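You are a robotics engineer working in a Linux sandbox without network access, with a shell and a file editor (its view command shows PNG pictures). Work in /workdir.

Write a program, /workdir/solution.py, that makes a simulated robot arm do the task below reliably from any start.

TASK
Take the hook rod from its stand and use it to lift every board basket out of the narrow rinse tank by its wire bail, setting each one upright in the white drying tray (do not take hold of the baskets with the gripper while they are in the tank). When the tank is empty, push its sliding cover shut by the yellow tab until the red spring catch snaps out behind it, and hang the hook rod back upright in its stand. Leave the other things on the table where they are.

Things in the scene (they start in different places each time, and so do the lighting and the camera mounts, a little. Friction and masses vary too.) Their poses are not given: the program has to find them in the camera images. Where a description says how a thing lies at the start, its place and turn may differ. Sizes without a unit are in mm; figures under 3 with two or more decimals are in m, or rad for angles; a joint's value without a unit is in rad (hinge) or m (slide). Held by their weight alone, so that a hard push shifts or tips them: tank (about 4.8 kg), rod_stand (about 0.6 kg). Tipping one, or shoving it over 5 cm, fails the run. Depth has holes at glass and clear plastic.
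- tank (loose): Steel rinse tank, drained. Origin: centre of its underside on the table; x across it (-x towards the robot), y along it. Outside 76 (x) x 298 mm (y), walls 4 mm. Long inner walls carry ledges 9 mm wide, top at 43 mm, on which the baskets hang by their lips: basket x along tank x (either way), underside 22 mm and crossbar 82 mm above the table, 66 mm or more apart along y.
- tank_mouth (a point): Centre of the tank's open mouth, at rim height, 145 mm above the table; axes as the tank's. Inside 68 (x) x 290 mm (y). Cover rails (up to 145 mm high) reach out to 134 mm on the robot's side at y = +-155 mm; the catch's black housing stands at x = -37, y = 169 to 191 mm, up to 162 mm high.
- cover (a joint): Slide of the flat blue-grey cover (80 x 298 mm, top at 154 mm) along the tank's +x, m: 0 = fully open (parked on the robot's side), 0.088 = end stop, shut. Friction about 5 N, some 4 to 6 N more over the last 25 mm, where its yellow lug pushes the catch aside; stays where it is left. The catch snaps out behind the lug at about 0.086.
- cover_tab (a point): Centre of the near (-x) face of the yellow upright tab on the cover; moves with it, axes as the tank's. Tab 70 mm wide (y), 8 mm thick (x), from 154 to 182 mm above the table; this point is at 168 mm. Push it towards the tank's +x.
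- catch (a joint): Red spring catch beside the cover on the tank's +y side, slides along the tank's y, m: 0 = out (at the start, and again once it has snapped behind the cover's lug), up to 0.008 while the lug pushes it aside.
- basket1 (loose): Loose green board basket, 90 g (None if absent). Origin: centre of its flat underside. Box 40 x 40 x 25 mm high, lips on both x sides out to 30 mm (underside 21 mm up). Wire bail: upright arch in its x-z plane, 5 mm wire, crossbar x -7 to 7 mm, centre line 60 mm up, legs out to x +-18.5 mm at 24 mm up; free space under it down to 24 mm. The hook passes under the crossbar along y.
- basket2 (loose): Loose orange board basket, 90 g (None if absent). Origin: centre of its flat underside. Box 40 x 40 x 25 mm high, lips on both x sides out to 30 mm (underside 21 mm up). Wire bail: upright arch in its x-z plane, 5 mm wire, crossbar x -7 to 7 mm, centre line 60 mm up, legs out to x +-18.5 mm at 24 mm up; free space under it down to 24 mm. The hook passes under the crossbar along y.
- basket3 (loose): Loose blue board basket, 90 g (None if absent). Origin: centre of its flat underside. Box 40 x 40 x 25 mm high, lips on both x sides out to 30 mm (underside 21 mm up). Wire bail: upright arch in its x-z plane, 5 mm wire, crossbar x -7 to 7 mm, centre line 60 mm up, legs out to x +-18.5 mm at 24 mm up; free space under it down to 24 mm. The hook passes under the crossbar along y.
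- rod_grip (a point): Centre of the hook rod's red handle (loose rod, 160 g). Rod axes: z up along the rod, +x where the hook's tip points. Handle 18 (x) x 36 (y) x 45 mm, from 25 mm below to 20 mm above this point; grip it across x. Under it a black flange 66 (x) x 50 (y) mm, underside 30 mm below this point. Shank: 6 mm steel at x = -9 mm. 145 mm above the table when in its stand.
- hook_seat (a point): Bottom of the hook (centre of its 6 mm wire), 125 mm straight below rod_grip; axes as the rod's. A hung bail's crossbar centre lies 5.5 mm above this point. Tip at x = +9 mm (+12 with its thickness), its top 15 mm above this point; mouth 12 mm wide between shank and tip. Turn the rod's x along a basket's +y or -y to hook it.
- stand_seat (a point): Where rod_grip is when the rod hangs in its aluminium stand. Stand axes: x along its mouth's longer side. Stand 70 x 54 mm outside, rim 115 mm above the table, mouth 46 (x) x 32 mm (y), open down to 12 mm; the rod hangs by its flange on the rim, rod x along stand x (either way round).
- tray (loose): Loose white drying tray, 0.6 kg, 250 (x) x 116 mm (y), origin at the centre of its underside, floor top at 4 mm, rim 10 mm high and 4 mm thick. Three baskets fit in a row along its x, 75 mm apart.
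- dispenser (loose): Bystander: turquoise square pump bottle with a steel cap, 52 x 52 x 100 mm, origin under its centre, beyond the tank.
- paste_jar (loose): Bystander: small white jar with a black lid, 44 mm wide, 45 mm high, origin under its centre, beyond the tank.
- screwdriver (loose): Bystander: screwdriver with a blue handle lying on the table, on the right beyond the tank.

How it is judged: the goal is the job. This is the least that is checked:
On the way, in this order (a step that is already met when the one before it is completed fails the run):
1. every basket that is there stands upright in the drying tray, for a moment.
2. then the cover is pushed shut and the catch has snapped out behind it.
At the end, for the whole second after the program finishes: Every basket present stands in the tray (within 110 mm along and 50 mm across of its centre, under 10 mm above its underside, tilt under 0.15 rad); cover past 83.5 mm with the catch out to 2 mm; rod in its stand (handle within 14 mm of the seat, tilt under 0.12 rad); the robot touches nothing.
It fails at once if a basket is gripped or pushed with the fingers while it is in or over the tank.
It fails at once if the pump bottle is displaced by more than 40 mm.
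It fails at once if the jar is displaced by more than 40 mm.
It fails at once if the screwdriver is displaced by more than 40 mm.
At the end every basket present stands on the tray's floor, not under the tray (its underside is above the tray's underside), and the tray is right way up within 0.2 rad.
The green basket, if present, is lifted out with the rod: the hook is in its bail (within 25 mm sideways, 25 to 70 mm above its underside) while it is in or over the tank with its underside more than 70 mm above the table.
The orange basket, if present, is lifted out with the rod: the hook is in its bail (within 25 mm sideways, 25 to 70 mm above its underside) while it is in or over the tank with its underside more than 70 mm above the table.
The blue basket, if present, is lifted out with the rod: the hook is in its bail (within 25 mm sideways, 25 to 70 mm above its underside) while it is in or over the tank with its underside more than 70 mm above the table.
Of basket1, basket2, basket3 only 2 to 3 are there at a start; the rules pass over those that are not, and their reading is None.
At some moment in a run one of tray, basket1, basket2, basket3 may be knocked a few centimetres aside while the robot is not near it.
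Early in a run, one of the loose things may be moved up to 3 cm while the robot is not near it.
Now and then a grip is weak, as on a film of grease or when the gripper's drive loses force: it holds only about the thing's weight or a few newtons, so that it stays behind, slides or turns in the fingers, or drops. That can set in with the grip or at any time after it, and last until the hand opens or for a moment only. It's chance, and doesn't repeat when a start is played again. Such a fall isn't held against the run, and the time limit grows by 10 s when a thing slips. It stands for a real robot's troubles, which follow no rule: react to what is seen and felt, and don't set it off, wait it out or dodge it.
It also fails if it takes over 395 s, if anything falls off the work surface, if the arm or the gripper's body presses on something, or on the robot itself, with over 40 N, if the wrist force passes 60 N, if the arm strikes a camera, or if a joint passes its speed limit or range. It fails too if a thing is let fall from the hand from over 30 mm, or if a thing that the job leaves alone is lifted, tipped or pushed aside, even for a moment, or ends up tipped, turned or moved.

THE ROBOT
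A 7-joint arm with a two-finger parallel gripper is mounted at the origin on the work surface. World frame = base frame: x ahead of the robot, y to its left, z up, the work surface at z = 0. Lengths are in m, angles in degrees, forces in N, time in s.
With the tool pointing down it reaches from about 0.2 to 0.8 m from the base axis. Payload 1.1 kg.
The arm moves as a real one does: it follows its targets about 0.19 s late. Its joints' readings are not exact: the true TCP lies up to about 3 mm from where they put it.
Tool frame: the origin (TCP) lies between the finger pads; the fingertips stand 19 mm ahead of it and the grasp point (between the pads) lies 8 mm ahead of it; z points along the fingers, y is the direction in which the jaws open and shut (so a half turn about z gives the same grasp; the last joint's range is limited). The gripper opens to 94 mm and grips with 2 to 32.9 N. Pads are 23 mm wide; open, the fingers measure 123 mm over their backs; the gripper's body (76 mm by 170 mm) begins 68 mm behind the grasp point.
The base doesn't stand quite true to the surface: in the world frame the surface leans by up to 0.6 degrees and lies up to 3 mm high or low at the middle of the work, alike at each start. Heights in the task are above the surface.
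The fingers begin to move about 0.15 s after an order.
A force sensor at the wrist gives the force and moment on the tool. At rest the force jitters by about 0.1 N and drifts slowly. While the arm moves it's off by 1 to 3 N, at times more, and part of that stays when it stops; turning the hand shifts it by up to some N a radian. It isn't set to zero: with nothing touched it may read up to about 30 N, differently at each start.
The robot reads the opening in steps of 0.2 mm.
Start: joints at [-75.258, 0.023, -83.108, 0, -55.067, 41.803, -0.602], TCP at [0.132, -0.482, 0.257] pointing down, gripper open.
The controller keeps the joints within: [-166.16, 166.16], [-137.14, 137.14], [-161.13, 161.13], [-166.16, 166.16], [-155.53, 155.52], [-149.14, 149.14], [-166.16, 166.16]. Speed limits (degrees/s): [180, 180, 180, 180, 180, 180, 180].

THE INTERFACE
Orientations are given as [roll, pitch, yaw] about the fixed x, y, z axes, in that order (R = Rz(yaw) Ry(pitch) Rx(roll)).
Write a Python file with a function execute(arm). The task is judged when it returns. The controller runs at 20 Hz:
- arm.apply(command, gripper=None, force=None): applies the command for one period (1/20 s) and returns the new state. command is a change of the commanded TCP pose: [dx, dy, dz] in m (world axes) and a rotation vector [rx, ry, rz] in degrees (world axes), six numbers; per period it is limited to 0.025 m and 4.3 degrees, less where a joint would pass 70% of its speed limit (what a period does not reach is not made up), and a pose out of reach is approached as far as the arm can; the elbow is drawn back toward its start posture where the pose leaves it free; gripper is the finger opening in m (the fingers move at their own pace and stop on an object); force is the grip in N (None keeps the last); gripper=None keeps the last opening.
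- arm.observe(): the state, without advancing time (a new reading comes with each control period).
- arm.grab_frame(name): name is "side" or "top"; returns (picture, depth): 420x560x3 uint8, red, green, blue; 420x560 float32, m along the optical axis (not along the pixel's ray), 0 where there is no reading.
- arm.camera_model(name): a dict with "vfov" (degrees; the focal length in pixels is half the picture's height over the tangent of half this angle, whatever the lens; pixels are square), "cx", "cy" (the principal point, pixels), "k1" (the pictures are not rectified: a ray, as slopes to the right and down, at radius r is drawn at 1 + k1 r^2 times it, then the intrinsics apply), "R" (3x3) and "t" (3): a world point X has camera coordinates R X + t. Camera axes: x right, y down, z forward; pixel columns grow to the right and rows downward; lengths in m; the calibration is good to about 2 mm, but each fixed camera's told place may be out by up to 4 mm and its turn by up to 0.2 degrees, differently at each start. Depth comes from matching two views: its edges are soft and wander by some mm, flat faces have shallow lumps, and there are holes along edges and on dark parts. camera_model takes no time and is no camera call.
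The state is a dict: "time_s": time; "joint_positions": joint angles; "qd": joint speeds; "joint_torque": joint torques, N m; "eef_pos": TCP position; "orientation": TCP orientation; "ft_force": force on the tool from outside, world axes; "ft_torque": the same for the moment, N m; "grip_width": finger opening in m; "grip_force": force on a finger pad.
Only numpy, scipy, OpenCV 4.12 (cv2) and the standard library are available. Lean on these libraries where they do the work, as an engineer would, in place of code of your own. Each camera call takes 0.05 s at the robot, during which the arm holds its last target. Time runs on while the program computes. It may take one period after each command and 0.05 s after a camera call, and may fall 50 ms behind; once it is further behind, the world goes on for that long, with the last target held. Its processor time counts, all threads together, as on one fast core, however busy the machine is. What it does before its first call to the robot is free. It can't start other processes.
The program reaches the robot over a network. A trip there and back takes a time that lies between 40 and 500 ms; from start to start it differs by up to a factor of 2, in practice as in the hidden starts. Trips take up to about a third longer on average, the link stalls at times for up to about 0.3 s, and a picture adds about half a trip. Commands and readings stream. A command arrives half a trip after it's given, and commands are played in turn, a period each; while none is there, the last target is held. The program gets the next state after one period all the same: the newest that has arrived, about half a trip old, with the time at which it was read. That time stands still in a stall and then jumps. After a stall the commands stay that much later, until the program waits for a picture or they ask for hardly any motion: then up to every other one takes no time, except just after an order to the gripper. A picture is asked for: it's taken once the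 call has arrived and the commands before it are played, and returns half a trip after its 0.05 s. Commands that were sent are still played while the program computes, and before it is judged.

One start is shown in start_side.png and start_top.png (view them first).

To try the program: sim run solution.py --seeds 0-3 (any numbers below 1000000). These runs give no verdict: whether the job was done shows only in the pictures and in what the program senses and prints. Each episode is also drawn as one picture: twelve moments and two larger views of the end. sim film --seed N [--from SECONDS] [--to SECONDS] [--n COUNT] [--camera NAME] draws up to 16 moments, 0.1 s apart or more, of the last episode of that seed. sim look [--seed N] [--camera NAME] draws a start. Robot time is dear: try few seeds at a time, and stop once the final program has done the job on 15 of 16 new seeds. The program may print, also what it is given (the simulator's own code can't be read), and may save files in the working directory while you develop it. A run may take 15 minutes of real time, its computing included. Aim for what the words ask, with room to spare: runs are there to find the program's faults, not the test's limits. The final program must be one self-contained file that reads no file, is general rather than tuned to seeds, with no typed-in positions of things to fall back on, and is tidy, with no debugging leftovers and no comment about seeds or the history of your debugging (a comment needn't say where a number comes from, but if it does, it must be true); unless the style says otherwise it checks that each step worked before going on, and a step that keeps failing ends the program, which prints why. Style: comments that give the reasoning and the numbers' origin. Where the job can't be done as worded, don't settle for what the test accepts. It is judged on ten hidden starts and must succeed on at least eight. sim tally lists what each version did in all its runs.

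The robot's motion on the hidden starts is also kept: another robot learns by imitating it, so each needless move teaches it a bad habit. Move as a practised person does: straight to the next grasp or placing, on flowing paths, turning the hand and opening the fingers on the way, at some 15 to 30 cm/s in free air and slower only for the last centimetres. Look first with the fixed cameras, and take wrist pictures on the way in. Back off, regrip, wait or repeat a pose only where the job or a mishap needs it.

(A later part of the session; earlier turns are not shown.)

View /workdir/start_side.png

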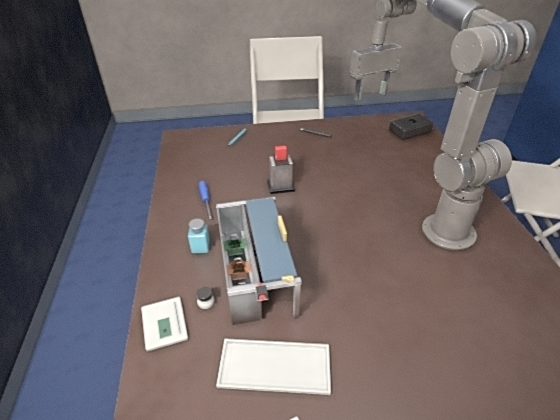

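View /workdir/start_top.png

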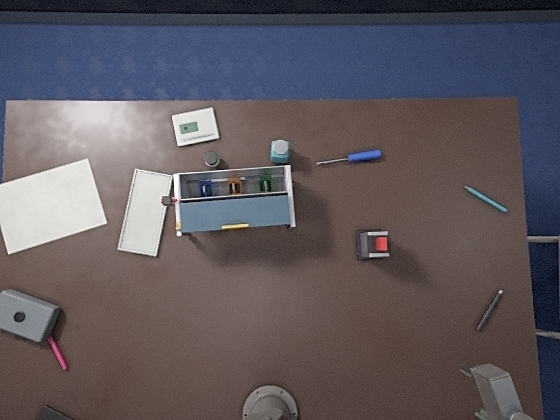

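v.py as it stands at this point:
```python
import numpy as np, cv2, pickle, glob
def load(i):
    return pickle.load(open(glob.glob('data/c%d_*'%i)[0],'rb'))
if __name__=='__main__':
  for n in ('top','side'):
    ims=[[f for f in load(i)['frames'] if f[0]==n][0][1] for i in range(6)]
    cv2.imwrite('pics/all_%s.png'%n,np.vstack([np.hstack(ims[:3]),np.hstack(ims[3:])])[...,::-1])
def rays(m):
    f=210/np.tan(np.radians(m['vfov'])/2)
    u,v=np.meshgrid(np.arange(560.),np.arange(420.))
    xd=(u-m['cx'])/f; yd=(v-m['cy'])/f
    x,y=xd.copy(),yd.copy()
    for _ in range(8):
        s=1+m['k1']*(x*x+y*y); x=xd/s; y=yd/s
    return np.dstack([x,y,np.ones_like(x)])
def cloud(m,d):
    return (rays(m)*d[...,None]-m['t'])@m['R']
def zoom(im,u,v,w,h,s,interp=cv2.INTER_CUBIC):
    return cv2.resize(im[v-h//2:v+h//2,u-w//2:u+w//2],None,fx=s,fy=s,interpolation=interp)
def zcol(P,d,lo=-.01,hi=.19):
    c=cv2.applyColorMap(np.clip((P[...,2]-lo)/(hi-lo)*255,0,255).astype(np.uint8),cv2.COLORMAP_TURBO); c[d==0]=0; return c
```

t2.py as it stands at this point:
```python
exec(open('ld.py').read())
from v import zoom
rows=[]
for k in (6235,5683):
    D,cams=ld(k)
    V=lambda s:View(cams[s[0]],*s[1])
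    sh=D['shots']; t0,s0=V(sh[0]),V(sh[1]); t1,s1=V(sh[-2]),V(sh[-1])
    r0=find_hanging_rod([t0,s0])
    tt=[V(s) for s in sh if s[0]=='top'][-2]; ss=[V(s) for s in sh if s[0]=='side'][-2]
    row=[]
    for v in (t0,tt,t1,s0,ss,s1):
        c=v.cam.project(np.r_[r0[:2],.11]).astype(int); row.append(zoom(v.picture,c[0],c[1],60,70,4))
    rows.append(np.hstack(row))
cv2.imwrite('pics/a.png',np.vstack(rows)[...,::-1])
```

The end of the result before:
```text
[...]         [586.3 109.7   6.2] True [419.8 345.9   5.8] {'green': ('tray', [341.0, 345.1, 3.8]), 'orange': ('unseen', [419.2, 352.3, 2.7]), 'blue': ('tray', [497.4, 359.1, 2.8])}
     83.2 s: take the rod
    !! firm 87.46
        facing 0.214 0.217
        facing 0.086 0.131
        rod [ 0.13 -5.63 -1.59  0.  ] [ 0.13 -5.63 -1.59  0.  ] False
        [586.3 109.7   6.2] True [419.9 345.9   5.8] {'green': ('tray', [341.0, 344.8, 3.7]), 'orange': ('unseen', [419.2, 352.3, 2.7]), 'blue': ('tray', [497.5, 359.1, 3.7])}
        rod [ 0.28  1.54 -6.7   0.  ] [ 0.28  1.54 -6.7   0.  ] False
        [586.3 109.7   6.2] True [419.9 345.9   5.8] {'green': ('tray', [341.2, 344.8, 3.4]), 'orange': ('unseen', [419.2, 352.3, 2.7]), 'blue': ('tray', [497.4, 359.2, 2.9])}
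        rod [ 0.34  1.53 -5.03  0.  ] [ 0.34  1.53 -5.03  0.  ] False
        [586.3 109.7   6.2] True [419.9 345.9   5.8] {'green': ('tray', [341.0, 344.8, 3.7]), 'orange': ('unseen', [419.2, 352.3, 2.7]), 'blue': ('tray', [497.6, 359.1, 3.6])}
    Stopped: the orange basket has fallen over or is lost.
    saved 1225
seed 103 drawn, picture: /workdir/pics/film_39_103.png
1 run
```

```bash
cd /workdir; cat > t2.py <<'E'
exec(open('ld.py').read())
for k,t0,t1 in ((40335,7.7,9.2),(40335,12.3,13.3),(31935,7.8,9),(1225,5.9,7)):
    D,cams=ld(k)
    print(k,[(round(s['time_s'],2),round(s['grip_force'],1),round(s['grip_width']*1e3,1)) for _,_,s in D['log'] if t0<s['time_s']<t1])
for k,t0,t1 in ((31935,53.5,69),):
    D,cams=ld(k)
    for tg,p,s in [l for l in D['log'] if t0<l[2]['time_s']<t1][::4]:
        print(round(s['time_s'],1),(tg[:3]*1e3).round(1),(p[:3]*1e3).round(1),np.round(s['ft_force'],1))
from v import zoom
D,cams=ld(1225)
tops=[s for s in D['shots'] if s[0]=='top']; cam=cams['top']
E=View(cam,*tops[0][1]); row=[];row2=[]
for s in [tops[0]]+tops[-6:-2]:
    V=View(cam,*s[1]); c=cam.project(np.array([.419,.35,0])).astype(int)
    row.append(zoom(V.picture,c[0],c[1],70,110,4)); row2.append(zoom(np.dstack([np.clip(V.colour('orange')*4,0,255).astype(np.uint8)]*3),c[0],c[1],70,110,4))
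    b=fresh_blob(V,E,'orange',90); print(s[2],None if b is None else (b.sum(),np.argwhere(b).mean(0)),c,basket_outside(V,E,'orange',0))
cv2.imwrite('pics/a.png',np.vstack([np.hstack(row),np.hstack(row2)])[...,::-1])
E
python3 t2.py
```

View /workdir/pics/a.png

```text
40335 [(7.75, 0.0, 31.2), (7.8, 0.0, 21.2), (7.85, 32.6, 18.0), (7.9, 32.6, 18.0), (7.95, 32.6, 18.0), (7.98, 32.6, 18.0), (8.02, 24.7, 17.8), (8.07, 11.5, 18.0), (8.15, 10.4, 18.0), (8.2, 10.4, 18.0), (8.26, 10.4, 18.0), (8.31, 10.4, 18.0), (8.36, 10.4, 18.0), (8.4, 10.4, 18.0), (8.45, 10.4, 18.0), (8.5, 10.4, 18.0), (8.53, 10.4, 18.0), (8.57, 10.4, 18.0), (8.62, 10.4, 18.0), (8.65, 10.4, 18.0), (8.7, 10.4, 18.0), (8.75, 10.4, 18.0), (8.84, 10.0, 18.0), (8.84, 10.0, 18.0), (8.84, 10.0, 18.0), (8.84, 10.0, 18.0), (8.84, 10.0, 18.0), (8.84, 10.0, 18.0), (9.16, 10.0, 18.0)]
40335 [(12.31, 32.9, 17.8), (12.36, 32.9, 17.8), (12.41, 32.9, 17.8), (12.46, 32.9, 17.8), (12.51, 32.9, 17.8), (12.53, 32.9, 17.8), (12.58, 32.9, 17.8), (12.63, 15.6, 18.0), (12.68, 14.4, 18.0), (12.72, 32.9, 17.8), (12.78, 32.9, 17.8), (12.83, 32.9, 17.8), (12.88, 32.9, 17.8), (12.95, 32.9, 17.8), (13.0, 32.9, 17.8), (13.06, 32.9, 17.8)]
31935 [(7.84, 0.0, 24.6), (7.89, 32.8, 17.8), (7.94, 32.8, 17.8), (7.99, 32.8, 17.8), (8.04, 32.8, 17.8), (8.09, 11.6, 18.0), (8.09, 11.6, 18.0), (8.11, 9.2, 18.0), (8.16, 7.6, 18.0), (8.21, 7.4, 18.0), (8.32, 7.4, 18.0), (8.39, 7.4, 18.0), (8.44, 7.4, 18.0), (8.49, 7.4, 18.0), (8.53, 7.4, 18.0), (8.57, 7.4, 18.0), (8.62, 7.4, 18.0), (8.68, 7.4, 18.0), (8.73, 7.4, 18.0), (8.78, 7.4, 18.0), (8.82, 7.4, 18.0), (8.88, 10.0, 18.0), (8.93, 10.0, 18.0), (8.98, 10.0, 18.0)]
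1225 [(5.97, 32.9, 17.8), (6.02, 32.9, 17.8), (6.03, 32.9, 17.8), (6.05, 32.9, 17.8), (6.1, 32.9, 17.8), (6.15, 8.2, 18.0), (6.22, 4.9, 18.0), (6.27, 4.7, 18.0), (6.37, 4.7, 18.0), (6.42, 4.7, 18.0), (6.46, 4.7, 18.0), (6.46, 4.7, 18.0), (6.5, 4.7, 18.0), (6.55, 4.7, 18.0), (6.67, 4.7, 18.0), (6.72, 4.7, 18.0), (6.78, 4.7, 18.0), (6.83, 4.7, 18.0), (6.88, 4.7, 18.0), (6.92, 4.7, 18.0), (6.97, 4.7, 18.0)]
53.5 [424.5  37.6 197.5] [392.1  40.8 196. ] [ 5.1 -5.6 -4.3]
53.7 [431.9  37.2 197.5] [404.6  39.3 196.9] [ 4.  -7.1 -4.1]
53.9 [435.5  37.  197.5] [415.4  38.2 197.9] [ 4.7 -6.5 -3.9]
54.1 [438.3  36.8 197.5] [423.2  37.5 198.2] [ 4.2 -7.3 -3.7]
54.3 [442.1  36.6 197.5] [431.6  37.  198.3] [ 5.  -6.7 -3.9]
54.5 [446.1  36.3 197.5] [434.   36.8 198.4] [ 2.5 -6.  -2.1]
54.7 [450.1  36.1 197.5] [436.7  36.6 198.4] [ 1.6 -6.1 -1.6]
54.9 [454.1  35.8 197.5] [439.8  36.4 198.3] [ 1.3 -6.6 -1.6]
55.1 [458.1  35.6 197.5] [443.9  36.  198.2] [ 1.6 -7.  -2.7]
55.3 [461.6  35.4 197.5] [447.8  35.8 198.2] [ 1.4 -7.2 -1.6]
55.5 [462.7  35.3 197.5] [452.2  35.6 198.2] [ 1.9 -6.9 -1.5]
55.7 [462.7  35.3 197.5] [456.   35.3 198.2] [ 1.5 -7.4 -1.8]
55.9 [462.7  35.3 197.5] [459.6  35.1 198.2] [ 2.2 -7.2 -2. ]
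56.1 [461.4  35.4 197.5] [460.7  35.1 198.2] [ 1.8 -6.8 -1.5]
56.3 [451.6  36.  199.8] [460.8  35.1 198.2] [ 1.3 -7.  -1.4]
56.5 [445.2  36.4 223.7] [460.8  35.1 198.2] [ 1.4 -6.8 -1.5]
56.7 [445.   36.4 262.4] [460.8  35.1 198.5] [ 4.8 -6.5 -3.9]
56.9 [445.   36.4 285.1] [458.   34.9 206.1] [10.  -7.3 -3.6]
58.3 [445.   36.4 287. ] [445.   36.1 287.9] [ 9.6 -7.3 -3.3]
58.5 [444.5  36.4 284.6] [445.   36.1 287.9] [ 9.7 -7.4 -3.2]
58.6 [443.1  36.5 278.1] [445.   36.2 287.9] [ 9.6 -7.4 -3.4]
58.8 [441.6  36.6 271. ] [445.   36.2 287.9] [ 9.7 -7.4 -3.2]
59.0 [440.   36.7 263.8] [445.   36.4 287.9] [ 9.5 -7.6 -2.1]
59.2 [438.5  36.8 256.7] [445.1  36.5 285.7] [ 9.6 -7.4 -2.9]
59.5 [437.   36.9 249.6] [443.   36.7 280.5] [ 9.8 -6.8 -4.1]
59.7 [436.7  36.9 242.9] [441.9  37.  273.6] [ 8.6 -7.3 -2.4]
59.9 [446.2  36.7 240.3] [441.6  36.9 268. ] [ 9.7 -7.2 -3.2]
60.1 [461.   36.2 239.5] [440.1  38.1 260.2] [ 9.6 -7.7 -3.2]
60.3 [471.1  35.8 235. ] [439.   39.1 252.8] [10.  -7.7 -3.3]
60.5 [479.1  35.3 229. ] [441.4  38.5 244.7] [ 9.3 -7.  -3. ]
60.6 [487.6  34.8 224. ] [453.4  38.  243. ] [ 9.3 -5.9 -2.2]
60.8 [496.   34.3 220.5] [466.2  36.  238.4] [ 9.6 -6.7 -3.2]
61.0 [499.   34.1 219.3] [475.3  35.  232.3] [ 9.3 -7.5 -3.1]
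61.3 [499.1  34.1 219.2] [480.9  34.7 228.8] [ 9.3 -7.3 -2.7]
61.5 [499.1  34.1 219.2] [492.1  34.1 223. ] [ 9.6 -7.3 -3.4]
61.7 [499.1  34.1 219.2] [497.7  33.8 220.5] [ 8.7 -7.4 -2.9]
61.9 [499.1  34.1 218.2] [497.9  33.7 220. ] [ 7.5 -7.6 -2.5]
62.0 [499.1  34.1 216.8] [498.   33.7 220. ] [ 6.9 -7.7 -2.6]
62.3 [499.1  34.1 215.4] [498.1  33.7 219.9] [ 5.3 -7.5 -1.8]
62.4 [499.1  34.1 214. ] [498.2  33.7 219.7] [ 4.3 -7.7 -1.1]
62.6 [499.1  34.1 212.6] [498.2  33.7 219.5] [ 2.8 -7.5 -0.8]
62.9 [499.1  34.1 211.2] [498.3  33.7 219.2] [ 0.9 -7.5 -0. ]
63.1 [499.1  34.1 209.8] [498.6  33.7 219. ] [ 0.9 -7.4  0. ]
63.3 [499.1  34.1 208.4] [498.7  33.8 217.7] [ 1.6 -6.8 -0.1]
63.4 [499.1  34.1 207. ] [498.6  33.8 216.6] [ 1.1 -7.2 -0.1]
63.7 [499.1  34.1 205.6] [498.5  33.8 215.1] [ 1.5 -7.  -0.1]
63.9 [499.1  34.1 204.8] [498.7  33.7 214.3] [ 0.8 -8.4  4.5]
64.1 [499.1  34.1 204.3] [499.5  33.7 214.2] [ 0.1 -9.6  9.6]
64.2 [499.1  34.1 204. ] [500.2  33.7 214.1] [ -0.  -11.3  14.4]
64.5 [501.1  34.  203.8] [500.8  33.7 214.1] [  0.  -11.7  17. ]
64.7 [503.1  33.8 203.6] [501.2  33.7 214.1] [  0.4 -12.7  18.2]
64.8 [505.1  33.7 203.5] [501.4  33.7 214.1] [  0.4 -12.9  17.8]
65.0 [507.1  33.6 203.5] [503.3  33.5 213.9] [  2.3 -10.   27.2]
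65.3 [509.1  33.5 203.6] [506.6  33.3 213.9] [ 3.3 -9.9 26.8]
65.5 [511.   33.4 203.8] [509.3  33.1 213.9] [  5.2 -10.8  25. ]
65.6 [513.   33.2 203.8] [513.4  33.  213.9] [  4.5 -10.6  25.3]
65.9 [515.   33.1 203.9] [514.8  32.9 213.9] [  4.6 -10.7  25.1]
66.0 [517.  33. 204.] [516.2  32.8 213.9] [  4.  -10.2  25.6]
66.2 [519.   32.9 204.1] [516.6  32.8 213.9] [ 0.5 -9.3 27.2]
66.5 [520.4  32.8 204.3] [516.8  32.7 213.9] [-3.  -8.8 29.4]
66.6 [520.4  32.8 204.5] [517.1  32.7 213.9] [-5.5 -8.1 30.7]
66.9 [520.4  32.8 204.7] [518.6  32.8 213.9] [-3.7 -7.4 29.2]
67.1 [520.4  32.8 205.1] [519.6  32.7 213.9] [-3.4 -7.1 28.6]
67.3 [520.3  32.8 210.1] [520.   32.7 213.9] [-3.4 -7.1 27.7]
67.5 [514.6  33.1 217.5] [520.   32.7 214. ] [-3.3 -7.1 26.8]
67.7 [500.2  34.  221.5] [520.   32.7 214. ] [-1.7 -7.  20.4]
67.9 [487.9  34.7 232.9] [520.   32.7 214.2] [ 4.2 -6.6  4.4]
68.0 [485.5  34.9 264.4] [519.8  32.7 215.3] [10.6 -8.  -3. ]
68.2 [485.5  34.9 279.4] [506.9  32.2 221.9] [ 8.3 -7.4 -4. ]
0.4 None [157 263] None
73.1417 (np.int64(383), array([382.79895561, 502.0078329 ])) [157 263] None
79.9083 (np.int64(320), array([380.34375 , 496.846875])) [157 263] None
82.6667 (np.int64(280), array([383.825     , 496.62857143])) [157 263] None
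90.1083 (np.int64(507), array([384.40236686, 504.44970414])) [157 263] None
```

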